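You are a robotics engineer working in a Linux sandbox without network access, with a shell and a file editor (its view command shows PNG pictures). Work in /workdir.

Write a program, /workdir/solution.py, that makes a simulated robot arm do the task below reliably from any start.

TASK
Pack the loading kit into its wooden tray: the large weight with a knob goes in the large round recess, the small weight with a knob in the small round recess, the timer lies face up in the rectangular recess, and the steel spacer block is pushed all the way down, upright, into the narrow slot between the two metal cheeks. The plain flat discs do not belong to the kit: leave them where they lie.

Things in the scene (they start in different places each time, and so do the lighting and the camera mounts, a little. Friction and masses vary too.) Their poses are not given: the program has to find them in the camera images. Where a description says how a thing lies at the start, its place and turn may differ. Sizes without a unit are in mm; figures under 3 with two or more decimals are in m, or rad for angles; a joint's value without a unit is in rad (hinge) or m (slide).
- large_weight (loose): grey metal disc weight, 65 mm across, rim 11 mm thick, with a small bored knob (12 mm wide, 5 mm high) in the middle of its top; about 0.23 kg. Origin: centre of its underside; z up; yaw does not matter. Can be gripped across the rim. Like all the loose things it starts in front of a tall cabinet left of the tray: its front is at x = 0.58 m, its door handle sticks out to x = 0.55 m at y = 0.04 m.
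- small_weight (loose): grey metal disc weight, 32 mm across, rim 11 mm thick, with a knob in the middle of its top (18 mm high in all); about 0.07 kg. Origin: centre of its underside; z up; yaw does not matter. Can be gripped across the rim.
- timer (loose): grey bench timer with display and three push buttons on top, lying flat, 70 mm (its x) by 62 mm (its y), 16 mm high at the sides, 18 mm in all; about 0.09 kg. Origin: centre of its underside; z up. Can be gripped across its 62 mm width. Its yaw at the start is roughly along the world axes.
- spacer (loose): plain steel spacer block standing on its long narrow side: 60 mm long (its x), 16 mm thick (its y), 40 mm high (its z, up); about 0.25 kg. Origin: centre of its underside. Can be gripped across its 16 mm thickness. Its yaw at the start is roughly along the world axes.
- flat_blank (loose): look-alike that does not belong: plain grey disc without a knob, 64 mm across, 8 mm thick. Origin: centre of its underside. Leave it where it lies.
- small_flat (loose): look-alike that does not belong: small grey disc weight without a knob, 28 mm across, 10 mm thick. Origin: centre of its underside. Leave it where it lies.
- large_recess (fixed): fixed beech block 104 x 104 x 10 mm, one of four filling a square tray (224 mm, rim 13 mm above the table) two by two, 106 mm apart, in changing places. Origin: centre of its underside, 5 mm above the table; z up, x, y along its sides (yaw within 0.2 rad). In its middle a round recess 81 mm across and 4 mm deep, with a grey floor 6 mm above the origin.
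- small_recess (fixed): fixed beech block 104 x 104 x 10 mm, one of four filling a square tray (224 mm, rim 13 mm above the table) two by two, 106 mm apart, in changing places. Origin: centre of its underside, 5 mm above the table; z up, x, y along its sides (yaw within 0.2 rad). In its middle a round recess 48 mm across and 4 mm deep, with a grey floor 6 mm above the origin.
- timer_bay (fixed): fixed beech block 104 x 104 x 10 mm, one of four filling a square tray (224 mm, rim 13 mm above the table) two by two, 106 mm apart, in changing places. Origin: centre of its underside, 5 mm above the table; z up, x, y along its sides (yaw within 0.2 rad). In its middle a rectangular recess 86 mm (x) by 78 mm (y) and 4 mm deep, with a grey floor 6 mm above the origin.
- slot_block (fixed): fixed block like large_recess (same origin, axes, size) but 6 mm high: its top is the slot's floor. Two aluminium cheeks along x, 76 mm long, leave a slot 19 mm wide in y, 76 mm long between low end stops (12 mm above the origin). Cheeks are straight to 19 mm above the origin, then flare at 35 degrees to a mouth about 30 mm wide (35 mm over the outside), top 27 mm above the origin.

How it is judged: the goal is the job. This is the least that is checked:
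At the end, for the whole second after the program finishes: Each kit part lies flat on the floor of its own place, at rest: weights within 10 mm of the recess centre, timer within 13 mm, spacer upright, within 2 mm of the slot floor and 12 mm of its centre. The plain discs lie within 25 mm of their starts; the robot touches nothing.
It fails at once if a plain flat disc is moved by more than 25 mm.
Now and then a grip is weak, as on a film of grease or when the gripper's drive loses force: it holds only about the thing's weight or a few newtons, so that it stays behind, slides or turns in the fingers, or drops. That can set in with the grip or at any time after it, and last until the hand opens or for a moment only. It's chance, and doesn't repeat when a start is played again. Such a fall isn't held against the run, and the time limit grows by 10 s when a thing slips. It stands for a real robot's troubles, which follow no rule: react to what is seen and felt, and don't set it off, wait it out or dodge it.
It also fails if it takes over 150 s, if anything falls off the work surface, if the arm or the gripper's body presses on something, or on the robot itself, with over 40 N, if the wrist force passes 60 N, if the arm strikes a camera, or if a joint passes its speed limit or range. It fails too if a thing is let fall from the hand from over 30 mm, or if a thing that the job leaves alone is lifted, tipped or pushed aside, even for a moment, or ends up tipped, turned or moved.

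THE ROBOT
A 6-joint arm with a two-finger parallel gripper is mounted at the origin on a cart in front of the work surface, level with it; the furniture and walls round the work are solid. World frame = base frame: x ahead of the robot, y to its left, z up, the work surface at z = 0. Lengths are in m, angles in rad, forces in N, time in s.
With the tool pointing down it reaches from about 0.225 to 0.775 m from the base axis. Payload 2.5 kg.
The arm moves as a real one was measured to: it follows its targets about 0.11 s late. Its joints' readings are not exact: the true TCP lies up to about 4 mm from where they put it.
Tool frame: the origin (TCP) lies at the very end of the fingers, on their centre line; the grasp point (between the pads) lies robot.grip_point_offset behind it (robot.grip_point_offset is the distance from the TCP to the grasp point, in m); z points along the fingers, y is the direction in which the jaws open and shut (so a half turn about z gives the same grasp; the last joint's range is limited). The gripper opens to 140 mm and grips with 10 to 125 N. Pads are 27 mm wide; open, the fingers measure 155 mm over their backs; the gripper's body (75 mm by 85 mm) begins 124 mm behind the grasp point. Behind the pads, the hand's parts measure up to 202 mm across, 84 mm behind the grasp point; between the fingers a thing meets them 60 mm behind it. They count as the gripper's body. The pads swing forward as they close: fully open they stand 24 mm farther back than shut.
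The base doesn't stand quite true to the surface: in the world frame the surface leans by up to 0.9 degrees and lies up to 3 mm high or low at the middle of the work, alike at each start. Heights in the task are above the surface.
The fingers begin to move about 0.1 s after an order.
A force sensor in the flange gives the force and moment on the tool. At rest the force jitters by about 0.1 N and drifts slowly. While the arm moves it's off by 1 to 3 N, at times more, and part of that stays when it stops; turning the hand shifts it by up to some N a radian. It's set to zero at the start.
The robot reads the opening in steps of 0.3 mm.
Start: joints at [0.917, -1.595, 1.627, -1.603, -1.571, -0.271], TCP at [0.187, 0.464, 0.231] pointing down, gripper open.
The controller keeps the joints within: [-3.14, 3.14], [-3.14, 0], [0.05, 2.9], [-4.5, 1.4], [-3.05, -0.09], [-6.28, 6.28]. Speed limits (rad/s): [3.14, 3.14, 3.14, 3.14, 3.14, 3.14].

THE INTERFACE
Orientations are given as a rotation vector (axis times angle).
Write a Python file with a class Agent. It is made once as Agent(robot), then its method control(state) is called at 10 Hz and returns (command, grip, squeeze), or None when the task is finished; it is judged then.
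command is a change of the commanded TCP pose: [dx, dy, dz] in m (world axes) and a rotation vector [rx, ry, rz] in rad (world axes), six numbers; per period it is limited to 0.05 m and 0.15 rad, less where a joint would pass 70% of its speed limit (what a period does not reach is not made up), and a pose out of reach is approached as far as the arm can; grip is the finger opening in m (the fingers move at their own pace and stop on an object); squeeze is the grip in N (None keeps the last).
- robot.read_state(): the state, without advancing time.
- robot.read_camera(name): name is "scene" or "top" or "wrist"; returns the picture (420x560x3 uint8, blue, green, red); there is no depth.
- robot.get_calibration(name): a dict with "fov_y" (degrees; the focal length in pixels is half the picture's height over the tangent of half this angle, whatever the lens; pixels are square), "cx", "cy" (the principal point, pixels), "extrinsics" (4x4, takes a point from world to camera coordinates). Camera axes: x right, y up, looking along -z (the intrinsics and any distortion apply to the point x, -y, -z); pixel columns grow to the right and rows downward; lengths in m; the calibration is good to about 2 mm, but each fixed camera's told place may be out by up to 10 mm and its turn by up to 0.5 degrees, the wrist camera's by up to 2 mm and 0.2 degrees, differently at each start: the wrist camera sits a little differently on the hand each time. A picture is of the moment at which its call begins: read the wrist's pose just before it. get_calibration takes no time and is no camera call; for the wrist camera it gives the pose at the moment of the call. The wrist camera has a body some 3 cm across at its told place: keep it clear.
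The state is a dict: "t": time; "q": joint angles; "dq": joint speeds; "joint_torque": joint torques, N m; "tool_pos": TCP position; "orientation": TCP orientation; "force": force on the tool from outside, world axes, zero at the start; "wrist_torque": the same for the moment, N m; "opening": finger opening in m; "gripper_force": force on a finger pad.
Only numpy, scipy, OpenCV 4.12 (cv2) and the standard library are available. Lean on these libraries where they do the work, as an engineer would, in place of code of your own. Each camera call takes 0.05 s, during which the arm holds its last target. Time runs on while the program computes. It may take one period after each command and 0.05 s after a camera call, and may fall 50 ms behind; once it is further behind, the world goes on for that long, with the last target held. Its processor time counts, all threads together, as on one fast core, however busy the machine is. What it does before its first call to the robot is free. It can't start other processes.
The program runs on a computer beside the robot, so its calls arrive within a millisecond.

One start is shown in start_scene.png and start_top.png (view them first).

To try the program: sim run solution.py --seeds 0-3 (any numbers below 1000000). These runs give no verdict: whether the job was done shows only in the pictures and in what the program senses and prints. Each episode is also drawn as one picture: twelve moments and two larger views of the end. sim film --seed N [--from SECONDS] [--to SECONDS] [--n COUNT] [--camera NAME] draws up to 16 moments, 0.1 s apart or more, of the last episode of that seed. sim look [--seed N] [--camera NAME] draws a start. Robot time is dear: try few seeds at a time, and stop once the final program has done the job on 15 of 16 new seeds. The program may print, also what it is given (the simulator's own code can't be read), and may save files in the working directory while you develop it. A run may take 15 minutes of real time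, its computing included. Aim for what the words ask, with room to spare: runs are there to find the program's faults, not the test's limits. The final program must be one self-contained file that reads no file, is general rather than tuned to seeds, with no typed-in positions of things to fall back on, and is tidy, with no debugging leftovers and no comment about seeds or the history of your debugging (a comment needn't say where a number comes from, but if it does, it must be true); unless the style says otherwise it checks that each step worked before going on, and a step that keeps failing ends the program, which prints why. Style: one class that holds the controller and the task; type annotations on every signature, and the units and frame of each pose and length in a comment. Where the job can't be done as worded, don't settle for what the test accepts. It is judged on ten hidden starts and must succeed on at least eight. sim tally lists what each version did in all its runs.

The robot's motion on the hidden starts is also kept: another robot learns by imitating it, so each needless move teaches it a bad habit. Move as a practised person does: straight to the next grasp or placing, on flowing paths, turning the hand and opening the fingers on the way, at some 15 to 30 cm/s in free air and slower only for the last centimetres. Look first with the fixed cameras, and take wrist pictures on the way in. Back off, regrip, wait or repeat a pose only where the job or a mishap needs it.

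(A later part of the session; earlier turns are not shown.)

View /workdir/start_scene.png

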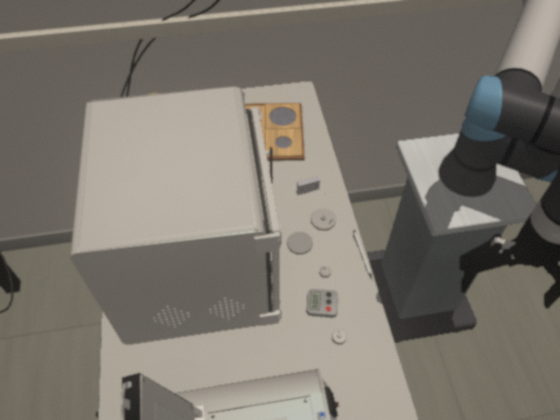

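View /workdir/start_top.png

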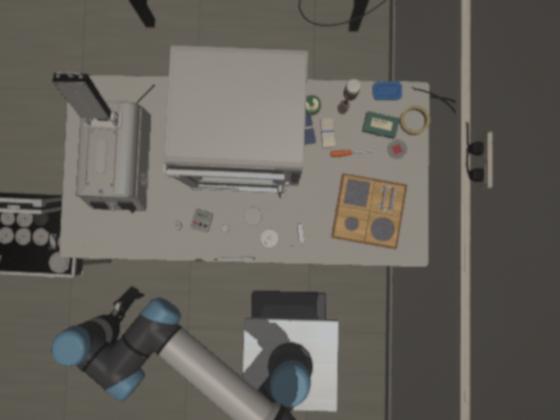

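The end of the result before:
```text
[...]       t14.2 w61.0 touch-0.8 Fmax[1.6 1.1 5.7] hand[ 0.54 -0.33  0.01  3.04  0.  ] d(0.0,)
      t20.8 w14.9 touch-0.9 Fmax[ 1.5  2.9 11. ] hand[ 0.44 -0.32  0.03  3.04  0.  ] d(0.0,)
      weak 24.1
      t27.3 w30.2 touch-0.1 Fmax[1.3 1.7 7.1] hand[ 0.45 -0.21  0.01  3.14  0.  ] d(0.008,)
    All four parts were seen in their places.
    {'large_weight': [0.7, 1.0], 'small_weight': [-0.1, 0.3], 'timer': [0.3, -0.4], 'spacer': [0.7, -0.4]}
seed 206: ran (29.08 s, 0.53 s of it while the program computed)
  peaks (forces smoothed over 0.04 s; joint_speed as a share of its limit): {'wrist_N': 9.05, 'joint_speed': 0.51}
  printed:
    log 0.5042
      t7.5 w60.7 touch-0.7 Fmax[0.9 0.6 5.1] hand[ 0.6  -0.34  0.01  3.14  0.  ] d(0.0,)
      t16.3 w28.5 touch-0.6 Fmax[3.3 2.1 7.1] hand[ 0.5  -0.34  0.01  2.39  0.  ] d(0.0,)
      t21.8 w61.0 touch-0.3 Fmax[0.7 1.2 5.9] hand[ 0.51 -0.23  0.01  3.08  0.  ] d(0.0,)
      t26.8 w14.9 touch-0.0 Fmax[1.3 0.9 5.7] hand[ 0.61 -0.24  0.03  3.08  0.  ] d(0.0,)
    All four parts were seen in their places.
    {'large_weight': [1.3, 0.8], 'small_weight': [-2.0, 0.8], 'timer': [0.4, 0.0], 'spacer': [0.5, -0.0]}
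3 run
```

```bash
cd /workdir && cat ed.py && cat solution.py | sed -n 1,560p
```

```bash
cd /workdir && cat solution.py | sed -n 561,1200p | head -c 29000
```

```text
s=open('solution.py').read()
def rep(a,b,n=1):
    global s
    assert s.count(a)>=1 and (n==0 or s.count(a)==n),(s.count(a),a)
    s=s.replace(a,b)
def between(a,b,new):
    global s
    i=s.index(a); j=s.index(b,i); s=s[:i]+new+s[j:]
def save(): open('solution.py','w').write(s); open('dev.py','w').write(s+open('tail.py').read())
"""Pack the loading kit into its tray.

Things are found by fitting 3-D edge models to pictures: roughly with the top camera, then exactly
with wrist pictures taken on the way. Lengths are in m, angles in rad, forces in N, time in s.

Pose of a thing: [x, y, z, yaw, pitch, roll] of the centre of its underside, world frame.
Pose of the hand: [x, y, z, yaw, tilt] of the TCP, world frame. Yaw is the heading of the tool's
x axis (the camera's side); tilt leans the hand toward that side, about the jaw axis.
Edge model: array (n, 4, 3) in the thing's own frame. Each row holds a point, the edge's direction
there, and two normals, of which one must face the camera for the point to be seen.
"""
from collections.abc import Callable, Generator, Sequence
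from types import SimpleNamespace
from typing import Any

import cv2
import numpy as np
from scipy.optimize import linear_sum_assignment
from scipy.spatial.transform import Rotation

Array = np.ndarray
View = SimpleNamespace  # a picture's edges and its camera, see make_view
Thing = SimpleNamespace  # what is known of a thing, see make_thing
Order = tuple[Array, float, float]  # command, opening, squeeze
Steps = Generator[Order, None, Any]

UP = np.array([0.0, 0.0, 1.0])
DARK = 40  # grey level below which a pixel may belong to the hand
WOOD = 0.33  # log of red over blue above which a pixel is wood, or red
SEEN, FOUND, SURE = 0.36, 0.43, 0.52  # likeness needed to follow a thing, to recognise it, and to be beyond doubt
STALE = 1e-3  # worth of a sighting from before a mishap
PERIOD = 0.1  # s
SPEED, TURN_SPEED, TOUCH_SPEED = 0.30, 1.2, 0.006  # m/s, rad/s, m/s
TURN_LEAD = 1.3  # a turn is spread over the way, at this multiple of an even pace
BRAKING, TURN_BRAKING = 0.65, 3.0  # m/s^2, rad/s^2
SQUEEZE = 20.0  # N
TOUCH, BUMP = 3.0, 12.0  # N: change of force that tells a contact, when creeping and at speed
ATTEMPTS = 6  # per part
TABLE = (0.0018, -0.0045, 0.0045)  # the surface's height a + b x + c y (m, world frame), measured by touch
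ROW = ((0.37, -0.15), (0.575, 0.47))  # m, world frame: corners of the table in front of the cabinet
FURNITURE = np.array([  # m, world frame: low and high corners
    [[0.58, -0.03, 0.0], [1.0, 0.37, 0.50]],  # cabinet
    [[0.55, 0.028, 0.06], [0.6, 0.052, 0.30]],  # its handle, and the room to rise past it
    [[0.505, 0.50, 0.0], [1.0, 0.75, 0.16]]])  # machine left of it
TIP_HEIGHTS = {"timer": 0.004, "large_weight": 0.003, "small_weight": 0.003,
               "spacer": 0.025, "fallen_spacer": 0.003}  # m: fingertips above the gripped part's underside


# ---------------------------------------------------------------------------------- edge models

def outline(length: float, width: float, radius: float, step: float) -> tuple[Array, Array]:
    """Points (m) and outward normals round a rounded rectangle centred in the plane z = 0."""
    core = np.array([length / 2 - radius, width / 2 - radius, 0.0])
    corners = core * [[1, 1, 0], [-1, 1, 0], [-1, -1, 0], [1, -1, 0]]
    on_arc = round(np.pi / 2 * radius / step)
    centres, angles = [], []
    for k, corner in enumerate(corners):
        side = corners[(k + 1) % 4] - corner
        on_side = round(np.linalg.norm(side) / step)
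        centres += [corner] * on_arc + [corner + side * (i + 1) / (on_side + 1) for i in range(on_side)]
        angles += [k + (i + 0.5) / on_arc for i in range(on_arc)] + [k + 1] * on_side
    angles = np.array(angles) * np.pi / 2
    normals = np.stack([np.cos(angles), np.sin(angles), 0 * angles], axis=1)
    return np.array(centres) + radius * normals, normals


def rim(ring: tuple[Array, Array], z: float, facing: int = 0, x: float = 0.0, y: float = 0.0) -> Array:
    """Edge model of an outline centred at x, y, z (m, thing's frame).

    It is seen from above (facing 0), or only from outside (1), or only from inside (-1).
    """
    points, normals = ring
    face = facing * normals if facing else 0 * normals + UP
    return np.stack([points + [x, y, z], np.cross(UP, normals), face, face], axis=1)


def circle(diameter: float, count: int) -> tuple[Array, Array]:
    """Outline of a circle (diameter in m)."""
    return outline(diameter, diameter, diameter / 2, np.pi * diameter / count)


def disc_edges(size: Sequence[float]) -> Array:
    """Edge model of a disc; size is its extent along its x, y, z (m)."""
    return np.concatenate([rim(circle(size[0], 40), size[2]), rim(circle(size[0], 20), 0.0, 1)])


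def box_edges(size: Sequence[float]) -> Array:
    """Edge model of a box; size is its extent along its x, y, z (m)."""
    length, width, height = size
    uprights = [[[sx * length / 2, sy * width / 2, height * h], UP, [sx, 0, 0], [0, sy, 0]]
                for sx in (-1, 1) for sy in (-1, 1) for h in (0.3, 0.5, 0.7)]
    return np.concatenate([rim(outline(length, width, 0.0, 0.0035), height),
                           rim(outline(length, width, 0.0, 0.006), 0.0, 1), np.array(uprights)])


def timer_edges(size: Sequence[float]) -> Array:
    """Edge model of the timer's case, display and buttons; size as for a box."""
    length, width, height = size
    return np.concatenate(
        [rim(outline(length, width, 0.010, 0.006), height), rim(outline(length, width, 0.010, 0.012), 0.0, 1),
         rim(outline(0.023, 0.044, 0.0, 0.010), height, x=0.0175)]
        + [rim(circle(0.0128, 12), z, x=x, y=y) for x, y, z in BUTTONS])


def tray_edges(cells: dict[str, Array]) -> Array:
    """Edge model of the borders of the tray's wood; cells holds each part's place (m, tray frame)."""
    border = outline(TRAY[0], TRAY[1], 0.0, 0.012)
    edges = [rim(border, 0.0, 1), rim(border, 0.013, -1)]
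    for name, recess in RECESSES.items():
        ring = outline(*recess, 0.005)
        edges += [rim(ring, TRAY[2], 1, *cells[name]), rim(ring, TRAY_FLOOR, -1, *cells[name])]
    return np.concatenate(edges)


# Extents along each thing's own x, y, z (m), without knobs and buttons; the spacer also as it lies fallen.
SIZES = {"timer": (0.070, 0.062, 0.016), "spacer": (0.060, 0.016, 0.040),
         "large_weight": (0.065, 0.065, 0.011), "flat_blank": (0.064, 0.064, 0.008),
         "small_weight": (0.032, 0.032, 0.011), "small_flat": (0.028, 0.028, 0.010),
         "fallen_spacer": (0.060, 0.040, 0.016)}
BUTTONS = np.array([[-0.0133, y, 0.0175] for y in (-0.0183, 0.0, 0.0183)])  # m, timer's frame; the last is red
# Least and greatest share of a part's top that fine dark marks cover.
MARKED = {"large_weight": (0.02, 1.0), "small_weight": (0.07, 1.0), "fallen_spacer": (0.026, 0.10)}
LOOK_ALIKES = {"large_weight": "flat_blank", "small_weight": "small_flat"}
DISCS = (*LOOK_ALIKES, *LOOK_ALIKES.values())
EDGES = {name: (disc_edges if name in DISCS else timer_edges if name == "timer" else box_edges)(size)
         for name, size in SIZES.items()}
TRAY = (0.224, 0.224, 0.015)  # m, extent up to the top of the blocks
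TRAY_FLOOR = 0.011  # m above the table: floor of the recesses and of the slot
CELLS = 0.053 * np.array([[1, 1], [1, -1], [-1, 1], [-1, -1]])  # m, block centres, tray frame
RECESSES = {"large_weight": (0.081, 0.081, 0.0405), "small_weight": (0.048, 0.048, 0.024),
            "timer": (0.086, 0.078, 0.0)}  # m: length, width, corner radius
SLOT = (0.076, 0.027)  # m: within this a seated spacer is seen, picture errors included
CHEEKS = (0.082, 0.035, 0.021)  # m: extent of both together, above the slot's floor


# --------------------------------------------------------------------------------------- vision

def table(place: Array) -> float:
    """The table's height (m, world frame) under a point or a pose."""
    return float(np.dot(TABLE, [1, *place[:2]]))


def turn(pose: Array) -> Array:
    """Rotation matrix from a thing's frame to the world frame."""
    return Rotation.from_euler("ZYX", pose[3:]).as_matrix()


def placed(edges: Array, pose: Array) -> Array:
    """An edge model moved into the world frame."""
    moved = (edges.reshape(-1, 3) @ turn(pose).T).reshape(edges.shape)
    moved[:, 0] += pose[:3]
    return moved


def camera_matrix(calibration: dict[str, Any], rows: int, zoom: int = 1) -> Array:
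    """The 3 x 4 projection from the world frame (m) to pixels of a picture enlarged by a zoom."""
    focal = zoom * rows / 2 / np.tan(np.radians(calibration["fov_y"]) / 2)
    cx, cy = (zoom * (calibration[key] + 0.5) - 0.5 for key in ("cx", "cy"))
    return np.array([[focal, 0, -cx], [0, -focal, -cy], [0, 0, -1]]) @ calibration["extrinsics"][:3]


def make_view(picture: Array, calibration: dict[str, Any], of_wood: bool = False, zoom: int = 1) -> View:
    """Edges of a picture: of its brightness, or of its wood colour, which shadows hardly alter."""
    colour = cv2.resize(picture.astype(np.float32), None, fx=zoom, fy=zoom, interpolation=cv2.INTER_CUBIC).clip(0)
    grey = cv2.cvtColor(colour, cv2.COLOR_BGR2GRAY)
    warmth = cv2.GaussianBlur(cv2.log((colour[..., 2] + 5) / (colour[..., 0] + 5)), (0, 0), 1.0)
    plane = 30 * warmth if of_wood else cv2.GaussianBlur(grey, (0, 0), 0.6 * zoom)
    dx, dy = (cv2.Scharr(plane, cv2.CV_32F, *order, scale=1 / 32) for order in ((1, 0), (0, 1)))

    # The hand is what is black and reaches the picture's bottom. Its edges, and wood grain, are left out.
    margin = np.ones((7, 7), np.uint8)
    dark = (cv2.blur(grey, (3, 3)) < DARK).astype(np.uint8)
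    dark[-1] = 1
    cv2.floodFill(dark, None, (0, len(dark) - 1), 2)
    unhidden = cv2.erode((dark != 2).astype(np.uint8), margin)
    wood = (warmth > WOOD).astype(np.uint8)
    faintest = 1.0 if of_wood else 0.7 / zoom  # least gradient of an edge, per pixel
    found = unhidden * cv2.Canny((100 * dx).astype(np.int16), (100 * dy).astype(np.int16),
                                 100 * faintest, 160 * faintest, L2gradient=True) > 0
    if of_wood:
        dx, dy = dx * unhidden, dy * unhidden
    else:
        found &= cv2.erode(wood, margin) == 0
    field = np.zeros((*plane.shape, 4), np.float32)
    field[found] = harmonics(np.arctan2(dy[found], dx[found]))
    filled = cv2.morphologyEx(plane, cv2.MORPH_CLOSE, margin)
    spread = np.array([0.2, 0.65, 1, 0.65, 0.2], np.float32)

    return View(matrix=camera_matrix(calibration, len(picture), zoom),
                eye=np.linalg.inv(calibration["extrinsics"])[:3, 3],  # m, world frame
                plane=plane, gradient=cv2.merge([dx, dy]), faintest=faintest, unhidden=unhidden, wood=wood * unhidden,
                marks=cv2.dilate(1 - plane / filled.clip(1), np.ones((2, 2), np.uint8)),  # darkness of fine detail
                field=cv2.sepFilter2D(field, -1, spread, spread / spread.sum()))  # direction of the edge nearby


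def harmonics(angle: Array) -> Array:
    """Codes of directions, whose dot product is 1 for parallel lines and falls off quickly."""
    return np.sqrt(0.5) * np.stack([f(k * angle) for k in (2, 4) for f in (np.cos, np.sin)], axis=-1)


def project(view: View, points: Array) -> Array:
    """Pixels (column, row) of points (m, world frame)."""
    image = points @ view.matrix[:, :3].T + view.matrix[:, 3]
    return image[..., :2] / image[..., 2:]


def sample(image: Array, pixels: Array) -> Array:
    """An image's values at a 2-D array of pixels; zero outside it."""
    return cv2.remap(image, pixels.astype(np.float32), None, cv2.INTER_LINEAR)


def facing_edges(view: View, edges: Array) -> tuple[Array, Array, Array]:
    """Points (m, world frame), pixels and picture normals of the placed edges that face the camera."""
    edges = edges[(np.einsum("nfk,nk->nf", edges[:, 2:], view.eye - edges[:, 0]) > 0).any(axis=1)]
    pixels = project(view, edges[:, 0])
    along = project(view, edges[:, 0] + 1e-3 * edges[:, 1]) - pixels
    return edges[:, 0], pixels, along[:, ::-1] * [1, -1] / np.linalg.norm(along, axis=1, keepdims=True)


def in_sight(view: View, edges: Array, pose: Array) -> float:
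    """The share of a model that lies within the picture and is not hidden by the black hand."""
    return float(sample(view.unhidden, project(view, placed(edges, pose)[None, :, 0])).mean())


def likeness(views: Sequence[View], shape: str, pose: Array) -> float:
    """How clearly (0 to 1) the views show a thing at a pose: its edges are there, and its top is not wood."""
    length, width, height = SIZES[shape]
    top = np.insert(grid((-0.3, -0.3), (0.3, 0.3), 0.1) * [length, width], 2, height, axis=1) @ turn(pose).T + pose[:3]
    if shape == "timer":  # its buttons also match half a turn off, but then the red one is on the wrong side
        buttons = BUTTONS[::2] @ turn(pose).T + pose[:3]
        if not any(sample(view.wood, project(view, buttons)[None]).tolist() == [[0, 1]] for view in views):
            return 0.0
    shares = []
    for view in views:
        _, pixels, normals = facing_edges(view, placed(EDGES[shape], pose))
        found = (sample(view.field, pixels[None])[0] * harmonics(np.arctan2(normals[:, 1], normals[:, 0]))).sum(axis=1)
        shares.append(found.clip(0, 1).mean() / max(sample(view.unhidden, pixels[None]).mean(), 0.6)
                      * (1 - sample(view.wood, project(view, top)[None]).mean()))
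    return float(np.mean(shares))


def grid(low: Sequence[float], high: Sequence[float], step: float) -> Array:
    """Points (n, 2) that fill a rectangle (m)."""
    return np.mgrid[low[0]:high[0] + 1e-9:step, low[1]:high[1] + 1e-9:step].reshape(2, -1).T


def match(view: View, edges: Array, spots: Array, z: float, yaws: Sequence[float]) -> tuple[Array, Array]:
    """Try a model at each spot (x, y) at height z (m, world frame): its best pose and score there."""
    middle = spots.mean(axis=0)
    shifts = ((spots - middle) @ view.matrix[:, :2].T).astype(np.float32)
    scores = np.zeros((len(yaws), len(spots)))
    for row, yaw in zip(scores, yaws):
        points, _, normals = facing_edges(view, placed(edges, np.array([*middle, z, yaw, 0, 0])))
        centred = (points @ view.matrix[:, :3].T + view.matrix[:, 3]).astype(np.float32)
        u, v, w = (np.add.outer(centred[:, k], shifts[:, k]) for k in range(3))
        found = cv2.remap(view.field, u / w, v / w, cv2.INTER_NEAREST)
        wanted = harmonics(np.arctan2(normals[:, 1], normals[:, 0])).astype(np.float32)
        row[:] = (found @ wanted[:, :, None]).clip(0, 1).mean(axis=0)[:, 0]
    poses = np.zeros((len(spots), 6))
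    poses[:, :2], poses[:, 2], poses[:, 3] = spots, z, np.asarray(yaws)[scores.argmax(axis=0)]
    return poses, scores.max(axis=0)


def edge_offsets(view: View, pixels: Array, normals: Array, reach: int) -> Array:
    """Pixels along each normal to the nearest edge running the same way; inf if none is in reach."""
    steps = np.arange(-reach - 1, reach + 2)
    gradient = sample(view.gradient, pixels[:, None] + steps[:, None] * normals[:, None])
< truncated lines 277-290 >
... 2) ** 2).mean())


def fit(views: Sequence[View], edges: Array, guess: Array, slack: Sequence[float],
        reaches: Sequence[int] = (4, 3, 2, 2)) -> Array:
    """Refine a pose on the views' edges; slack is how far each of its six numbers may be off."""
    pose = guess.copy()
    prior = np.diag(1 / (np.square(slack) + 1e-12))
    for reach in reaches:
        model = placed(edges, pose)
        c, s = np.cos(pose[3]), np.sin(pose[3])
        axes = np.array([UP, [-s, c, 0], [c, s, 0]])
        lhs, rhs = prior.copy(), prior @ (guess - pose)
        for view in views:
            points, pixels, normals = facing_edges(view, model)
            offsets = edge_offsets(view, pixels, normals, reach)
            weights = 1 / (1 + (2 * offsets / reach) ** 2) ** 2
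            depths = points @ view.matrix[2, :3] + view.matrix[2, 3]
            lines = np.column_stack([normals, -(normals * pixels).sum(axis=1)])
            by_shift = lines @ view.matrix[:, :3] / depths[:, None]
            jacobian = np.hstack([by_shift, np.cross(points - pose[:3], by_shift) @ axes.T])
            lhs += jacobian.T * weights @ jacobian
            rhs += jacobian.T * weights @ np.where(weights > 0, offsets, 0)
        pose += np.linalg.solve(lhs, rhs)
    return pose


def distance(size: Sequence[float], pose: Array, points: Array, round_: bool = False) -> Array:
    """Horizontal distance (m) of points (world frame) from a thing's footprint; negative inside."""
    local = (points[..., :2] - pose[:2]) @ turn(pose)[:2, :2]
    radius = size[0] / 2 if round_ else 0.0
    beyond = np.abs(local) - np.array(size[:2]) / 2 + radius
    return np.linalg.norm(beyond.clip(0), axis=-1) + beyond.max(axis=-1).clip(None, 0) - radius


def find_tray(view: View) -> tuple[Array, dict[str, Array]]:
    """The tray's pose and each part's place in it (m, tray frame), from the top camera's wood view."""
    step, low = 0.002, np.array([0.30, -0.55])  # m, world frame: a map of the table right of the cabinet
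    spots = np.moveaxis(np.mgrid[:230, :260], 0, -1) * step + low
    plan = sample(view.plane, project(view, np.dstack([spots, np.full(spots.shape[:2], TRAY[2])])))
    wood = (plan > (np.median(plan) + np.percentile(plan, 95)) / 2).astype(np.uint8)
    cv2.drawContours(wood, cv2.findContours(wood, cv2.RETR_EXTERNAL, cv2.CHAIN_APPROX_SIMPLE)[0], -1, 1, cv2.FILLED)
    wood = cv2.morphologyEx(wood, cv2.MORPH_OPEN, np.ones((21, 21), np.uint8))
    blobs = cv2.findContours(wood, cv2.RETR_EXTERNAL, cv2.CHAIN_APPROX_SIMPLE)[0]
    squares = [box for box in map(cv2.minAreaRect, blobs) if np.allclose(np.array(box[1]) * step, TRAY[0], atol=0.02)]
    if not squares:
        raise RuntimeError("the tray is not in the top picture")
    centre, _, degrees = squares[0]
    pose = np.array([*(low + step * np.array(centre[::-1])), 0, np.radians((45 - degrees) % 90 - 45), 0, 0])
    patch = grid((-0.048, -0.048), (0.048, 0.048), 0.003)
    patterns = {name: distance(size, np.zeros(6), patch, size[2] > 0) > 0 for name, size in RECESSES.items()}
    patterns["spacer"] = (np.abs(patch[:, 0]) > 0.038) | (np.abs(np.abs(patch[:, 1]) - 0.014) > 0.006)
    agreement = []
    for cell in CELLS:
        points = np.column_stack([patch + cell, np.full(len(patch), TRAY[2])]) @ turn(pose).T + pose[:3]
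        seen = sample(view.plane, project(view, points)[None])[0]
        agreement.append([np.corrcoef(seen, pattern)[0, 1] for pattern in patterns.values()])
    order = linear_sum_assignment(np.transpose(agreement), maximize=True)[1]
    return pose, dict(zip(patterns, CELLS[order]))


def markings(shape: str, sightings: Sequence[tuple[View, Array]], darkness: float = 0.07) -> float:
    """The share of a thing's top that has fine dark marks in each sighting (view, pose) that shows it.

    Lettering, knobs and bores make such marks; the edge of a passing shadow does not.
    """
    length, width, height = SIZES[shape]
    spots = grid((-length / 2, -width / 2), (length / 2, width / 2), 0.0007)
    top = np.insert(spots[distance(SIZES[shape], np.zeros(6), spots, shape in DISCS) < -0.0045], 2, height, axis=1)
    marked, shown = np.ones(len(top), bool), np.zeros(len(top), bool)
    for view, pose in sightings:
        pixels = project(view, top @ turn(pose).T + pose[:3])[None]
        unhidden = sample(view.unhidden, pixels)[0] > 0
        marked &= (sample(view.marks, pixels)[0] > darkness) | ~unhidden
        shown |= unhidden
    return float((marked & shown).mean())


def knob_evidence(shape: str, sightings: Sequence[tuple[View, Array]]) -> float:
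    """Evidence that a disc is a weight (> 0), not a flat disc (< 0): a large one's marks, a small one's size."""
    if "small" not in shape:
        return min(10 * (markings(shape, sightings) - MARKED["large_weight"][0]), 0.2)
    view, pose = sightings[-1]
    spots = grid(pose[:2] - 0.004, pose[:2] + 0.004, 0.0007)
    weight, flat = (match(view, EDGES[name], spots, pose[2], [0.0])[1].max()
                    for name in ("small_weight", "small_flat"))
    return weight - flat


def make_thing(shape: str, pose: Array, moved: bool = False) -> Thing:
    """A thing that the wrist camera has yet to see, at its start or (moved) where the hand put it."""
    return Thing(shape=shape, pose=pose, moved=moved,
                 seen=0.0,  # worth of the wrist picture that gave the pose; 0 if there is none
                 clearest=0.0,  # its best likeness in a wrist picture
                 missed=False,  # whether a wrist picture failed to show it clearly where it was expected
                 sightings=[],  # its latest wrist views, each with the pose that it showed
                 knobbed=np.inf if moved else 0.0,  # evidence for a weight (> 0) or a flat disc (< 0)
                 across=1,  # its axis along which the jaws close
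                 doubt=0.0)  # m: how far its height may be off


def is_face_up(shape: str, sightings: Sequence[tuple[View, Array]]) -> bool:
    """Whether a part's top has the marks that it should in the sightings (view, pose)."""
    least, most = MARKED.get(shape, (0.0, 1.0))
    return least <= markings(shape, sightings) <= most


def footprint_distance(thing: Thing, points: Array) -> Array:
    """Horizontal distance (m) of points (world frame) from a thing."""
    return distance(SIZES[thing.shape], thing.pose, points, thing.shape in DISCS)


def border(thing: Thing) -> Array:
    """Points (m, world frame) round a thing's underside."""
    length, width, _ = SIZES[thing.shape]
    points = outline(length, width, width / 2 if thing.shape in DISCS else 0.008, 0.004)[0]
    return points @ turn(thing.pose).T + thing.pose[:3]


def row_spots(tray: Array, step: float) -> Array:
    """Spots (m, world frame), a step (m) apart, where loose things may start, given the tray's pose."""
    spots = grid(*ROW, step)
    return spots[distance(TRAY, tray, spots) > 0.015]


def match_top(view: View, shape: str, spots: Array) -> tuple[Array, Array]:
    """Match a thing's top, as it lies at the start, over a wide area of spots (m, world frame)."""
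    top = EDGES[shape][EDGES[shape][:, 2, 2] > 0]
    return match(view, top[::2 if shape == "timer" else 1], spots, 0.0,
                 [0.0] if shape in DISCS else np.linspace(-0.6, 0.6, 11))


def find_things(view: View, tray: Array) -> dict[str, Thing]:
    """The six loose things from the top camera's view: the matches that explain most of its edges."""
    spots = row_spots(tray, 0.0022)
    matches = {name: match_top(view, name, spots) for name in SIZES if name != "fallen_spacer"}
    busy = np.linalg.norm(sample(view.field, project(view, np.insert(spots, 2, 0.01, axis=1))[None])[0], axis=1)
    layouts = []
    for rank in (2, 3, 4):
        order = ["large_weight", "flat_blank", "small_weight", "small_flat"]
        order.insert(rank, "spacer")
        things, room = {}, np.full(len(spots), np.inf)
        for name in ["timer", *order]:
            poses, scores = matches[name]
            best = np.argmax(scores * (room > SIZES[name][1] / 2))
            things[name] = make_thing(name, poses[best].copy())
            room = np.minimum(room, footprint_distance(things[name], spots))
        layouts.append((busy[room < 0.008].sum(), things))
    return max(layouts, key=lambda layout: layout[0])[1]


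# ------------------------------------------------------------------------------------- the hand

def hand_turn(hands: Array) -> Rotation:
    """Rotation from the tool frame to the world frame, for one hand pose or several."""
    return Rotation.from_euler("ZY", hands[..., 3:]) * Rotation.from_euler("X", np.pi)


def pad_retreat(opening: float) -> float:
    """How far (m) the fingertips stand behind the TCP at an opening (m)."""
    return 0.1 - np.sqrt(0.1 ** 2 - (opening / 2 - 0.0056) ** 2)


def fingertip_edges(opening: float) -> Array:
    """Edge model of the fingertips at an opening (m), about the TCP of a hand that points down."""
    half, z = opening / 2, pad_retreat(opening) + 0.0027
    faces = [[[x, side * half, z], [1, 0, 0], UP, UP] for side in (-1, 1) for x in np.linspace(-0.01, 0.008, 12)]
    flanks = [[[0.0116, side * (half + y), z], [0, 1, 0], UP, UP] for side in (-1, 1) for y in (0.0025, 0.0035, 0.0045)]
    return np.array(faces + flanks)


def hand_points(hands: Array, opening: float) -> Array:
    """Points (m, world frame) on the outside of the hand, camera and wrist, for each hand pose."""
    half, tips = opening / 2, pad_retreat(opening)
    parts = [[[x, side * (half + y), -tips - back] for x in (-0.0135, 0, 0.0135) for side in (-1, 1)
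              for y, back in ((0, 0), (0.0075, 0), (0.012, 0.03))],
             circle(0.04, 8)[0] + [0.079, 0.025, -0.224]]
    for length, width, radius, back in ((0.04, opening + 0.064, 0, tips + 0.075), (0.04, 0.136, 0, 0.16),
                                        (0.075, 0.085, 0, 0.143), (0.09, 0.09, 0.045, 0.23),
                                        (0.10, 0.10, 0.05, 0.35)):
        parts.append(outline(length, width, radius, 0.016)[0] - back * UP)
    return np.concatenate(parts) @ hand_turn(hands).as_matrix().transpose(0, 2, 1) + hands[:, None, :3]


def furniture_clearance(points: Array) -> Array:
    """Least distance (m) from the furniture of each set of points (world frame); negative inside."""
    x, y, z = np.moveaxis(points, -1, 0)
    return np.min([np.max([low[0] - x, low[1] - y, y - high[1], low[2] - z, z - high[2]], axis=0).min(axis=-1)
                   for low, high in FURNITURE], axis=0)


def plan_path(start: Array, end: Array, opening: float) -> Array:
    """Hand poses along the straightest curve between two hand poses that clears the furniture."""
    u = np.linspace(0, 1, 100)[:, None]
    path = start + (end - start) * (1 - (1 - u) ** TURN_LEAD)
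    path[:, 2] = 0.05
    middle = (start[:2] + end[:2]) / 2
    corner = FURNITURE[0, 0, :2] - [0.2, 0.12]  # m, world frame: in the open, off the cabinet's corner
    for pull in np.linspace(0, 1, 9):
        bend = middle + pull * (corner - middle)
        path[:, :2] = (1 - u) ** 2 * start[:2] + 2 * u * (1 - u) * bend + u ** 2 * end[:2]
        clearance = furniture_clearance(hand_points(path[::3], opening))
        wanted = np.minimum(clearance[0] + 0.05 * u[::3, 0], clearance[-1] + 0.05 * (1 - u[::3, 0])) - 0.002
        if np.all(clearance > np.minimum(wanted, 0.025)) or np.linalg.norm(end[:2] - start[:2]) < 0.08:
            break
    return path


def nearest_angle(angle: float, wanted: float) -> float:
    """The angle (rad) plus the half turns that bring it nearest to the wanted one."""
    return angle + np.pi * round((wanted - angle) / np.pi)


# ------------------------------------------------------------------------------------ the agent

class Agent:
    """The controller and the task. Methods that move the arm are generators of one order a period."""

    def __init__(self, robot: Any) -> None:
        cv2.setNumThreads(1)
        self.robot = robot
        self.state: dict[str, Any] = {}
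        self.hand = np.zeros(5)  # commanded hand pose
        self.velocity = np.zeros(5)  # its change per s
        self.opening = 0.14  # m, commanded
        self.free_force = np.zeros(3)  # N, world frame: what the sensor reads without contact
        self.mount_error = np.zeros(3)  # m, camera frame: correction of the wrist camera's extrinsics
        self.things: dict[str, Thing] = {}
        self.tray = make_thing("tray", np.zeros(6))
        self.tray_edges = np.zeros((0, 4, 3))
        self.cells: dict[str, Array] = {}  # m, tray frame: each part's place
        self.steps = self.run()

    def control(self, state: dict[str, Any]) -> Order | None:
        """One period of the task."""
        self.state = state
        try:
            return next(self.steps, None)
        except RuntimeError as reason:
            print(f"Giving up: {reason}.")
            return None

    # The task

    def run(self) -> Steps:
        """Pack part after part until all have been seen in their places."""
        heading = Rotation.from_rotvec(self.state["orientation"]).apply([1, 0, 0])
        self.hand = np.array([*self.state["tool_pos"], np.arctan2(heading[1], heading[0]), 0.0])
        self.survey()
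        attempts = dict.fromkeys(self.cells, 0)
        while loose := [name for name in self.cells if not self.is_packed(name)]:
            name = min(loose, key=self.awkwardness)
            attempts[name] += 1
            if attempts[name] > ATTEMPTS:
                raise RuntimeError(f"{name} is not packed after {ATTEMPTS} attempts")
            if trouble := (yield from self.pack(name)):
                print(f"{self.state['t']:.1f} s: {name} {trouble}.")
                yield from self.search(name)
        while self.velocity.any():
            yield self.drive(np.zeros(5))
        print("All four parts were seen in their places.")

    def awkwardness(self, name: str) -> tuple[bool, bool, bool, float]:
        """Order of packing: dropped parts first; hemmed-in or unsure ones last; else from the left."""
        thing = self.things[name]
        plain_from_above = name == "timer" or name == "large_weight" and thing.knobbed > 0
        unsure = not (plain_from_above or self.is_known(name))
        return not thing.moved, self.plan_grasp(name, self.hand)[1] > 0.002, unsure, -thing.pose[1]

    def pack(self, name: str) -> Steps:
        """Bring a part to its place, or a fallen spacer to a free spot; returns what went wrong, if anything."""
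        if trouble := (yield from self.pick(name)):
            return trouble
        thing, grasp = self.things[name], self.hand.copy()
        interim = self.plan_standing(grasp) if thing.shape == "fallen_spacer" else None

        def target() -> tuple[Array, Thing]:
            return interim or self.plan_placing(name, grasp)

        hover = 0.020 if name == "spacer" else 0.006  # m above the floor
```

```text
        trouble = yield from self.travel(lambda: target()[0] + [0, 0, hover + thing.doubt, 0, 0], name, loaded=True)
        if trouble and self.holds():
            lowered = self.hand.copy()
            lowered[2] = table(lowered) + grasp[2] - thing.pose[2]
            yield from self.set_down(lowered, 0.03)
        trouble = trouble or (yield from self.set_down(target()[0], thing.doubt))
        if self.holds():
            yield from self.release(name)
        if trouble:
            thing.pose[:2], thing.seen = self.state["tool_pos"][:2], 0.0
            return trouble
        self.things[name] = target()[1]
        if interim:
            yield from self.search(name)
            return None
        yield from self.rise(0.05)
        self.look()
        return None if self.is_packed(name) else "was not seen in its place"

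    def pick(self, name: str) -> Steps:
        """Go to a part, looking on the way, and grip it; returns what went wrong, if anything."""
        grasp = self.hand

        def goal() -> Array:
            nonlocal grasp
            grasp = self.plan_grasp(name, grasp)[0]
            return grasp + [0, 0, self.things[name].doubt, 0, 0]

        width, self.opening = self.jaws(name)
        if trouble := (yield from self.travel(goal, name)):
            return trouble
        while self.hand[2] > grasp[2] + 0.0005:
            if self.state["force"][2] - self.free_force[2] > TOUCH:
                yield self.halt(0.004)
                break
            yield self.drive(np.array([0, 0, -TOUCH_SPEED, 0, 0]))
        self.opening = width - 0.016
        for _ in range(10):
            yield self.drive(np.zeros(5))
            if not self.holds() or self.state["gripper_force"] > 0.5 and self.state["opening"] < width + 0.002:
                break
        self.things[name].moved, self.things[name].knobbed = True, np.inf
        if not width - 0.008 < (felt := self.state["opening"]) < width + 0.003:
            yield from self.release(name)
            return f"was not gripped: the fingers stopped at {1000 * felt:.0f} mm"
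        return None

    def set_down(self, goal: Array, doubt: float) -> Steps:
        """Lower the held part until it presses on its floor, yielding to side forces.

        The goal is the hand pose at which that is expected, give or take a doubt (m) about its height.
        """
        pressing = 0
        for _ in range(80):
            if not self.holds():
                return "slipped out of the fingers"
            force = self.state["force"] - self.free_force
            above = self.state["tool_pos"][2] - goal[2]
            pressing += force[2] > TOUCH
            if force[2] > TOUCH and (above < 0.003 + doubt or pressing > 8) or above < -0.0015 - doubt / 2:
                yield self.halt(0.0002)
                return None
            velocity = np.zeros(5)
            if (side := np.linalg.norm(force[:2])) > TOUCH:
                velocity[:2] = force[:2] / side * min(0.0006 * side, 0.01)
            if force[2] > TOUCH:
                velocity[2] = np.clip(0.0003 * (force[2] - BUMP), -0.003, 0.02)
            else:
                velocity[2] = -np.clip(6 * (self.hand[2] - goal[2] - doubt - 0.0015), TOUCH_SPEED,
                                       0.01 if pressing else 0.03)
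            yield self.drive(velocity)
        return "would not go down"

    def release(self, name: str) -> Steps:
        """Open the fingers until they are clear of a part, easing them up if a recess's wall stops them."""
        width, self.opening = self.jaws(name)
        for waited in range(15):
            yield self.drive(np.array([0, 0, 0.015 if waited > 2 else 0, 0, 0]))
            if self.state["opening"] > width + 0.005:
                return
        raise RuntimeError("the fingers do not open")

    def search(self, name: str) -> Steps:
        """Find a lost part with the wrist camera: where it was last, else all along the table."""
        for other in self.things.values():
            other.seen = min(other.seen, STALE)
        last = self.things[name].pose[:2].copy()
        row = [np.array([0.46, y]) for y in np.linspace(-0.08, 0.40, 4)]
        for spot in [last, *sorted([*row, self.tray.pose[:2]], key=lambda spot: np.linalg.norm(spot - last))]:
            yield from self.rise(0.06 - self.hand[2])
            views = []
            # Two lookouts (m), with the shadows and the fingers in different places.
            for side, height, opening in ((0.0, 0.12, 0.09), (0.025, 0.09, 0.14)):
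                self.opening = opening
                y = spot[1] - np.copysign(side, spot[1] - 0.2)
                x = np.clip(spot[0] + 0.02 - side, 0.4, 0.46 if y > -0.14 else 0.62)  # clear of the cabinet
                yield from self.travel(lambda: np.array([x, y, height, np.pi, 0.0]))
                views.append(self.look(name))
            if self.locate(name, views, spot):
                return
        raise RuntimeError(f"{name} is nowhere to be seen the right way up")

    def holds(self) -> bool:
        """Whether something keeps the fingers from closing as far as they were told."""
        return self.state["opening"] > self.opening + 0.004

    def is_known(self, name: str, worth: float = 0.0) -> bool:
        """Whether the wrist camera has recognised a thing, and placed it in a picture of over some worth."""
        thing = self.things[name]
        return (thing.seen > worth and (thing.moved or thing.clearest > FOUND)
                and (name not in LOOK_ALIKES or thing.knobbed > 0.005))

    def is_packed(self, name: str) -> bool:
        """Whether a part was seen within its place. A spacer that merely fell there is yet to be pushed down."""
        thing = self.things[name]
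        if thing.shape != name or not thing.seen or name == "spacer" and thing.doubt:
            return False
        return self.overhang(name, thing) < (-0.002 if thing.doubt else 0.0)

    def overhang(self, name: str, thing: Thing) -> float:
        """How far (m) a thing reaches beyond the named part's place; negative if it is all inside."""
        return distance(RECESSES.get(name, SLOT), self.place(name), border(thing), name in DISCS).max()

    # Planning

    def place(self, name: str) -> Array:
        """The pose that a part is to have in the tray."""
        pose = self.tray.pose.copy()
        pose[:2] += turn(pose)[:2, :2] @ self.cells[name]
        pose[2] = table(pose) + TRAY_FLOOR
        return pose

    def jaws(self, name: str) -> tuple[float, float]:
        """A part's width between the fingers, and the opening with which to reach for it (m)."""
        width = SIZES[self.things[name].shape][self.things[name].across]
        return width, width + 0.015

    def obstacles(self, name: str | None, points: Array) -> list[tuple[Array, float]]:
        """For each thing but the named part: the points' distance (m) from it, and its top (m, world frame)."""
        slot = self.place("spacer")
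        return [(distance(TRAY, self.tray.pose, points), self.tray.pose[2] + TRAY[2]),
                (distance(CHEEKS, slot, points), slot[2] + CHEEKS[2]),
                *((footprint_distance(thing, points), thing.pose[2] + SIZES[thing.shape][2])
                  for other, thing in self.things.items() if other != name)]

    def crowding(self, name: str, hands: Array) -> Array:
        """For each hand pose at a part, the room (m) that it lacks; the furniture counts far more."""
        points = hand_points(hands, self.jaws(name)[1])
        clearance = furniture_clearance(points)
        lack = 3 * (0.015 - clearance).clip(0) + 30 * (0.008 - clearance).clip(0)
        low = points[:, points[..., 2].min(axis=0) < 0.06]
        if low.size:
            for beside, top in self.obstacles(name, low):
                lack += (0.006 - np.where(low[..., 2] < top + 0.002, beside, 1).min(axis=1)).clip(0)
        return lack

    def plan_grasp(self, name: str, preferred: Array) -> tuple[Array, float]:
        """The hand pose to grip a part with, turned much like a preferred one, and its crowding (m).

        A fallen spacer is gripped by its ends at 45 degrees, so that a quarter turn stands it up.
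        """
        thing = self.things[name]
        width, opening = self.jaws(name)
        yaws, tilts = [nearest_angle(thing.pose[3], np.pi)], np.linspace(0, 0.48, 9)
        if thing.shape in DISCS:
            yaws = np.pi + np.linspace(-1.5, 1.5, 21)
        elif thing.across == 0:
            yaws = [yaw for yaw in yaws[0] + np.array([-0.5, 0.5]) * np.pi if abs(yaw - np.pi) < 2.1]
            tilts = [-np.pi / 4, np.pi / 4] if thing.shape == "fallen_spacer" else tilts
        hands = np.array([[*thing.pose[:3], yaw, tilt] for yaw in yaws for tilt in tilts])
        hands[:, :2] += turn(thing.pose)[:2, 2] * SIZES[thing.shape][2] / 2
        corner = 0.0135 * np.abs(np.sin(hands[:, 4]))  # m: how much lower a tilted pad's corner hangs
        hands[:, 2] += TIP_HEIGHTS[thing.shape] + (corner if name == "spacer" else (corner - 0.001).clip(0))
        if name in DISCS:  # a disc touches a pad along one line only: bring that near the low corner
            hands[:, :2] -= hand_turn(hands).apply([1, 0, 0])[:, :2] * np.minimum(2 * corner, 0.006)[:, None]
        hands[:, :3] += hand_turn(hands).apply(UP) * pad_retreat(width)
        crowding = self.crowding(name, hands + [0, 0, thing.doubt, 0, 0])
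        best = np.argmin(800 * crowding + 4 * np.abs(hands[:, 4]) + np.abs(hands[:, 3] - np.pi)
                         + 0.6 * np.abs(hands[:, 3:] - preferred[3:]).sum(axis=1))
        # The fingertips stay above whatever lies under them.
        points = hand_points(hands[[best]], opening)[0]
        hands[best, 2] += max(np.max(top + 0.0007 - points[beside < 0.001, 2], initial=0.0)
                              for beside, top in self.obstacles(name, points))
        return hands[best], crowding[best]

    def plan_placing(self, name: str, grasp: Array) -> tuple[Array, Thing]:
        """The hand's pose, and the part, once a part gripped with the given hand pose is in its place."""
        start, end = self.things[name].pose, self.place(name)
        if name in DISCS:
            turns = (np.pi - grasp[3]) * np.linspace(0, 1, 5)
        else:
            end[3] = nearest_angle(end[3], start[3] + np.pi - grasp[3])
            turns = np.array([end[3] - start[3]])
        hands = np.tile(grasp, (len(turns), 1))
        hands[:, :3] = end[:3] + Rotation.from_rotvec(np.outer(turns, UP)).apply(grasp[:3] - start[:3])
        hands[:, 3] += turns
        best = np.argmin(400 * self.crowding(name, hands + [0, 0, 0.005, 0, 0]) + np.abs(turns))
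        return hands[best], make_thing(name, end, moved=True)

    def plan_standing(self, grasp: Array) -> tuple[Array, Thing]:
        """The hand's pose, and the fallen spacer, once that is on the nearest free spot.

        Held by its ends, it is stood up there; otherwise it is laid there for a better grip.
        """
        thing = self.things["spacer"]
        shape, angles = "fallen_spacer", (np.pi, grasp[4])
        if thing.across == 0:
            shape, angles = "spacer", (np.pi + np.copysign(np.pi / 2, grasp[3] - np.pi), -grasp[4])
        spots = grid((0.41, -0.12), (0.47, 0.36), 0.02)
        hands = np.array([[*spot, table(spot) + SIZES[shape][2] / 2, *angles] for spot in spots])
        middle = thing.pose[:3] + SIZES[thing.shape][2] / 2 * UP
        hands[:, :3] += (hand_turn(hands) * hand_turn(grasp).inv()).apply(grasp[:3] - middle)
        room = np.min([beside for beside, _ in self.obstacles("spacer", spots)], axis=0)
        best = np.argmin(100 * self.crowding("spacer", hands) + 30 * (0.055 - room).clip(0)
                         + np.linalg.norm(spots - grasp[:2], axis=1))
        return hands[best], make_thing(shape, np.array([*spots[best], table(spots[best]), 0, 0, 0]), moved=True)

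    def choose_sides(self, name: str) -> None:
        """Decide across which of its axes a dropped part can best be gripped."""
        thing = self.things[name]
        crowding = []
        for axis in (0, 1):
            thing.across = axis
            crowding.append(self.plan_grasp(name, self.hand)[1])
        if thing.shape == "timer" and crowding[0] < crowding[1] - 0.002:
            thing.across = 0
        if thing.shape == "fallen_spacer":
            ready = abs(np.sin(thing.pose[3])) < 0.5 and not thing.doubt  # lies well for standing up
            thing.across = int(crowding[0] > crowding[1] + (0.002 if ready else -0.004))

    # Seeing

    def survey(self) -> None:
        """Find everything with the top camera, and the wrist camera's true seat from the fingertips."""
        picture, calibration = self.robot.read_camera("top"), self.robot.get_calibration("top")
        wood, plain = make_view(picture, calibration, of_wood=True), make_view(picture, calibration, zoom=2)
        pose, self.cells = find_tray(wood)
        self.tray_edges = tray_edges(self.cells)
        self.tray.pose = fit([wood], self.tray_edges, pose, (0.01, 0.01, 0, 0.1, 0, 0))
        self.things = find_things(plain, self.tray.pose)
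        for name in DISCS:
            # The small discs look alike from so far: the one nearer the tray is visited first.
            thing = self.things[name]
            thing.knobbed = 0.01 * (-thing.pose[1] if "small" in name
                                    else markings(name, [(plain, thing.pose)], darkness=0.02) - 0.04)
        self.sort_look_alikes()

        calibration = self.robot.get_calibration("wrist")
        view = make_view(self.robot.read_camera("wrist"), calibration)
        view.faintest = 5.0
        edges, told = fingertip_edges(self.state["opening"]), np.array([*self.hand, 0.0])
        seen = fit([view], edges, told, (0.003, 0.003, 0.003, 0, 0, 0), (7, 5, 3, 2))
        if support(view, edges, seen) > 0.7:
            self.mount_error = calibration["extrinsics"][:3, :3] @ (seen - told)[:3]

    def look(self, ignored: str | None = None) -> View:
        """Take a wrist picture and bring up to date what it shows, but for the ignored part."""
        calibration = self.wrist_calibration()
        picture = self.robot.read_camera("wrist")
        view = make_view(picture, calibration)
        view.later = View(matrix=camera_matrix(self.wrist_calibration(), len(picture)))  # the camera after the call
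        if in_sight(view, self.tray_edges, self.tray.pose) > 0.25:
            self.track_tray(make_view(picture, calibration, of_wood=True),
                            self.worth(view, self.tray_edges, self.tray.pose))
        for name, thing in self.things.items():
            visible = in_sight(view, EDGES[thing.shape], thing.pose)
            if name == ignored:
                continue
            if thing.moved and thing.seen:  # judged anew only after a mishap, and from a full view
                if thing.seen <= STALE and visible > 0.95 and self.worth(view, EDGES[thing.shape], thing.pose) > 0.3:
                    thing.seen = 0.0
                    self.track(thing, view)
            elif visible > 0.45:
                self.track(thing, view)
        for name, thing in self.things.items():
            # Shadows can mislead the top camera, most easily about the spacer.
            if (thing.missed or name == "spacer") and thing.clearest < SURE and not thing.moved:
                self.discover(thing, view)
        self.sort_look_alikes()
        return view

    def wrist_calibration(self) -> dict[str, Any]:
        """The wrist camera's calibration at this moment, corrected for its true seat."""
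        calibration = self.robot.get_calibration("wrist")
        extrinsics = calibration["extrinsics"].copy()
        extrinsics[:3, 3] += self.mount_error
        return {**calibration, "extrinsics": extrinsics}

    def worth(self, view: View, edges: Array, pose: Array) -> float:
        """How well (0 to 1) a wrist view can place a thing: best if all in sight, near and not smeared."""
        smear = np.linalg.norm(project(view.later, pose[:3]) - project(view, pose[:3]))  # pixels
        return in_sight(view, edges, pose) / (1 + smear / 4) / (1 + np.linalg.norm(pose[:2] - self.hand[:2]) / 0.15)

    def track_tray(self, view: View, worth: float) -> None:
        """Fit the tray to a wood view of some worth."""
        pose, reach = self.tray.pose, 0.01 if self.tray.seen > 0.1 else 0.03
        poses, scores = match(view, self.tray_edges, grid(pose[:2] - reach, pose[:2] + reach, 0.0015),
                              table(pose), [pose[3]])
        pose = fit([view], self.tray_edges, poses[scores.argmax()], (0.01, 0.01, 0.002, 0.03, 0, 0), (5, 4, 3, 3))
        if (shown := support(view, self.tray_edges, pose)) > 0.2:
            pose[2] = table(pose)
            self.sighted(self.tray, pose, worth * shown / in_sight(view, self.tray_edges, pose))

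    def track(self, thing: Thing, view: View) -> None:
        """Fit a thing to a wrist view, near where it is thought to be."""
        reach = 0.012 if thing.moved else 0.045 if thing.shape == "spacer" else 0.03
        spots = grid(thing.pose[:2] - reach, thing.pose[:2] + reach, 0.0015)
        for other in self.things.values():
            if other is not thing and not other.moved and not thing.moved:
                spots = spots[np.linalg.norm(spots - other.pose[:2], axis=1)
                              >= np.linalg.norm(spots - thing.pose[:2], axis=1)]
        yaws = [0.0] if thing.shape in DISCS else thing.pose[3] + np.linspace(-0.14, 0.14, 5)
        z = thing.pose[2] if thing.moved else table(thing.pose)
        shapes = ("small_weight", "small_flat") if "small" in thing.shape and not thing.moved else (thing.shape,)
        matches = {shape: match(view, EDGES[shape], spots, z, yaws) for shape in shapes}
        shape = max(shapes, key=lambda shape: matches[shape][1].max())
        poses, scores = matches[shape]
        pose = fit([view], EDGES[shape], poses[scores.argmax()], (0.01, 0.01, 0, 0 if shape in DISCS else 0.1, 0, 0))
        clearness = likeness([view], shape, pose)
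        thing.missed = thing.missed or clearness < SURE
        if clearness < SEEN:
            return
        worth = self.worth(view, EDGES[shape], pose)
        self.sighted(thing, pose, worth * clearness ** 2)
        thing.clearest, thing.sightings = max(thing.clearest, clearness), [*thing.sightings[-1:], (view, pose)]
        if shape in DISCS:
            thing.knobbed += worth * knob_evidence(shape, thing.sightings)

    def discover(self, thing: Thing, view: View) -> None:
        """Look for a thing all over a wrist view, and take it to be wherever it shows beyond doubt."""
        spots = row_spots(self.tray.pose, 0.002 if thing.shape in DISCS else 0.003)
        spots = spots[sample(view.unhidden, project(view, np.insert(spots, 2, 0.01, axis=1))[None])[0] > 0]
        for other in self.things.values():
            if other is not thing and (other.clearest > FOUND or not other.missed) and not other.moved:
                spots = spots[footprint_distance(other, spots) > 0.008]
        if not len(spots):
            return
        poses, scores = match_top(view, thing.shape, spots)
        for _ in range(3):
            guess = poses[scores.argmax()]
            scores *= np.linalg.norm(spots - guess[:2], axis=1) > 0.008
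            pose = fit([view], EDGES[thing.shape], guess, (0.01, 0.01, 0, 0 if thing.shape in DISCS else 0.1, 0, 0))
            if likeness([view], thing.shape, pose) > SURE:
                thing.pose, thing.seen, thing.knobbed, thing.sightings = pose, 0.0, 0.0, []
                self.track(thing, view)
                return

    def sighted(self, thing: Thing, pose: Array, worth: float) -> None:
        """Take a pose from the wrist camera, unless a far better one is at hand.

        The first such pose also tells by how much the top camera is off.
        """
        everything = (*self.things.values(), self.tray)
        if thing.shape != "spacer" and not any(other.seen or other.moved for other in everything):
            offset = pose[:2] - thing.pose[:2]
            for other in everything:
                other.pose[:2] += offset
        if worth > 0.7 * thing.seen:
            thing.pose, thing.seen = pose, worth

    def sort_look_alikes(self) -> None:
        """Of each pair of discs, give the weight's name to the one that looks more like it."""
        for weight, flat in LOOK_ALIKES.items():
            first, second = self.things[weight], self.things[flat]
            if first.knobbed < second.knobbed:
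                first.shape, second.shape = flat, weight
                self.things[weight], self.things[flat] = second, first

    def locate(self, name: str, views: Sequence[View], centre: Array) -> bool:
        """Look for a part, however turned, in views of the area round a centre (m, world frame)."""
        spots = grid(centre - 0.13, centre + 0.13, 0.002 if name in DISCS else 0.003)
        on_tray = distance(TRAY, self.tray.pose, spots) < 0
        yaws = [0.0] if name in DISCS else np.arange(0, 2 * np.pi if name == "timer" else np.pi, 0.1)
        finds = []
        for shape in (name, "fallen_spacer") if name == "spacer" else (name,):
            for level, area in ((0.0, spots[~on_tray]), (0.013, spots[on_tray])):  # m above the table
                if not len(area):
                    continue
                poses, scores = match(views[-1], EDGES[shape][::1 if name in DISCS else 2], area,
                                      table(centre) + level, yaws)
                for _ in range(6):
                    find = make_thing(shape, poses[scores.argmax()].copy(), moved=True)
                    scores *= np.linalg.norm(area - find.pose[:2], axis=1) > 0.008
                    self.settle(name, find, views)
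                    find.sightings = [(view, find.pose) for view in views]
                    look_alike = name in DISCS and not level and knob_evidence(shape, find.sightings) <= 0
                    if is_face_up(shape, find.sightings) and not look_alike:
                        finds.append((likeness(views, shape, find.pose), find))
        share, find = max(finds, key=lambda pair: pair[0], default=(0.0, None))
        if share < FOUND:
            return False
        find.seen = find.clearest = share
        self.things[name] = find
        self.choose_sides(name)
        return True

    def settle(self, name: str, thing: Thing, views: Sequence[View]) -> None:
        """Fit a dropped part at the height at which it must rest: on the table, on something or against it."""
        floor, radius = table(thing.pose), SIZES[thing.shape][1] / 2
        for reaches in ((6, 4, 3), (4, 3, 2)):
            # Heights (m above the table) err on the low side, as too shallow a grip is the worse mistake.
            heights = [0.87 * (top - floor) * radius / (radius + max(beside[0], 0.0)) - 0.003 * (beside[0] > 0)
                       for beside, top in self.obstacles(name, np.vstack([thing.pose[:3], border(thing)]))
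                       if beside.min() < -0.003]
            thing.doubt, lean = (0.006, 0.15) if heights else (0.0, 0.0)
            if self.overhang(name, thing) < 0.002:
                heights, lean = [TRAY_FLOOR], 0.0
            thing.pose[2], thing.pose[4:] = floor + max([0.0, *heights]), 0.0
            thing.pose = fit(views, EDGES[thing.shape], thing.pose,
                             (0.01, 0.01, 0, 0 if name in DISCS else 0.2, lean, lean), reaches)

    # Moving

    def travel(self, goal: Callable[[], Array], name: str | None = None, loaded: bool = False) -> Steps:
        """Move up, across and down to a hand pose; returns what went wrong, if anything.

        With a name, the hand reaches for that part, or carries it (loaded), and the goal is asked
        for anew after each wrist picture. Pictures taken at speed may be smeared, so the deciding
        one is taken as the hand comes down.
        """
        end = goal()
        path = plan_path(self.hand, end, self.opening)
        hang = self.hand[2] - self.things[name].pose[2] if loaded else 0.0  # m: the load below the TCP
        decided = not name or loaded and name != "spacer" and any(map(self.is_packed, self.cells))
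        pictured, aloft = self.hand[:2], False
        grips = []  # pad force (N) and opening (m) along the way
        for tick in range(150):
            left = np.linalg.norm(end[:2] - self.hand[:2])
            if loaded and not self.holds():
                return "slipped out of the fingers"
            grips.append((self.state["gripper_force"], self.state["opening"]))
            if loaded and len(grips) > 2 and np.any(np.ptp(grips[1:], axis=0) > (3.0, 0.0005)):
                self.things[name].doubt, grips = 0.008, []  # the grip wavered: the part may hang lower in it
                end = goal()
            force = self.state["force"] - self.free_force
            if aloft and np.linalg.norm(force) > BUMP:
                yield self.halt(0.002)
                return None if loaded and left < 0.005 else "was not reached: the hand met something"
            self.free_force += 0.5 * force.clip(-3, 3) * aloft

            over = np.linalg.norm(self.state["tool_pos"][:2] - end[:2]) < 0.004 and abs(self.velocity[3]) < 0.25
            curious = (np.linalg.norm(self.hand[:2] - pictured) > 0.09 and 0.03 < left < 0.35
                       and not (self.tray.seen and all(map(self.is_known, self.things))))
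            if name and (curious or over and not decided):
                pictured, decided = self.hand[:2], decided or over
                self.look(name if loaded else None)
                before, end = end, goal()
                if np.linalg.norm(end[:2] - before[:2]) > 0.008:
                    path, decided, aloft = plan_path(self.hand, end, self.opening), False, aloft and not over
                else:
                    path += end - before
                if decided and not loaded and not self.is_known(name, 0.05):
                    return "was not seen where it was expected"

            ahead = path[np.linalg.norm(path[:, :2] - self.hand[:2], axis=1).argmin():]
            tops = [top for beside, top in self.obstacles(name if loaded else None, ahead) if beside.min() < 0.07]
            anywhere = 0.02 if self.things["spacer"].clearest > SURE else SIZES["spacer"][2]
            clear = hang + max([anywhere, *tops])  # m, world frame: least height for the TCP
            aloft = aloft or self.hand[2] + self.velocity[2] * PERIOD > clear or left < 0.012 and tick > 1
            if decided and loaded and np.all(np.abs(self.hand - end) < (5e-4, 5e-4, 0.005, 0.002, 0.002)):
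                return None
            if decided and np.allclose(self.hand, end, atol=1e-4) and np.allclose(self.state["tool_pos"], end[:3],
                                                                                  atol=0.004):
                return None
            yield self.follow(ahead, end + [0, 0, 0 if decided else 0.008 if loaded else 0.012, 0, 0],
                              clear, 0.008 if loaded else 0.045, aloft)
        return "was not reached in time"

    def follow(self, ahead: Array, end: Array, clear: float, arch: float, aloft: bool) -> Order:
        """One period along a path to its end pose, passing above a height (m, world frame).

        The way arches by so much (m) more; until the hand is aloft it only rises.
        """
        left, to_turn = np.linalg.norm(end[:2] - self.hand[:2]), np.linalg.norm(end[3:] - self.hand[3:])
        aim = end.copy()
        beyond = ahead[np.linalg.norm(ahead[:, :2] - self.hand[:2], axis=1) > 0.06]
        if len(beyond):
            heading = beyond[0, :2] - self.hand[:2]
            aim[:2] = self.hand[:2] + heading * left / np.linalg.norm(heading)
        if left > 0.012 or to_turn > 0.12:
            aim[2] = max(end[2], clear + 0.02 + min(0.4 * left, arch))
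        if abs(end[3] - self.hand[3]) > 0.15:  # leaning away from the camera, a turn would sweep the cabinet
            aim[4] = max(aim[4], 0.0)
            aim[3] = aim[3] if self.hand[4] > -0.1 else self.hand[3]
        duration = max(left / SPEED, to_turn / TURN_SPEED, PERIOD)
        return self.pursue(aim, aloft * max(left / duration, 0.1),
                           aloft * np.clip(TURN_LEAD * to_turn / duration, 0.2, TURN_SPEED))

    def rise(self, height: float) -> Steps:
        """Go straight up by a height (m), without stopping there."""
        top = self.hand[2] + height
        while self.hand[2] < top:
            yield self.drive(np.array([0, 0, 0.2, 0, 0]))

    def pursue(self, aim: Array, speed: float, turn_speed: float) -> Order:
        """One period toward a hand pose, within the speeds (m/s, rad/s), braking in time."""
        velocity = np.zeros(5)
        for axes, limit, braking in ((slice(0, 2), speed, BRAKING), (slice(2, 3), 0.2, 0.6 * BRAKING),
                                     (slice(3, 5), turn_speed,
```

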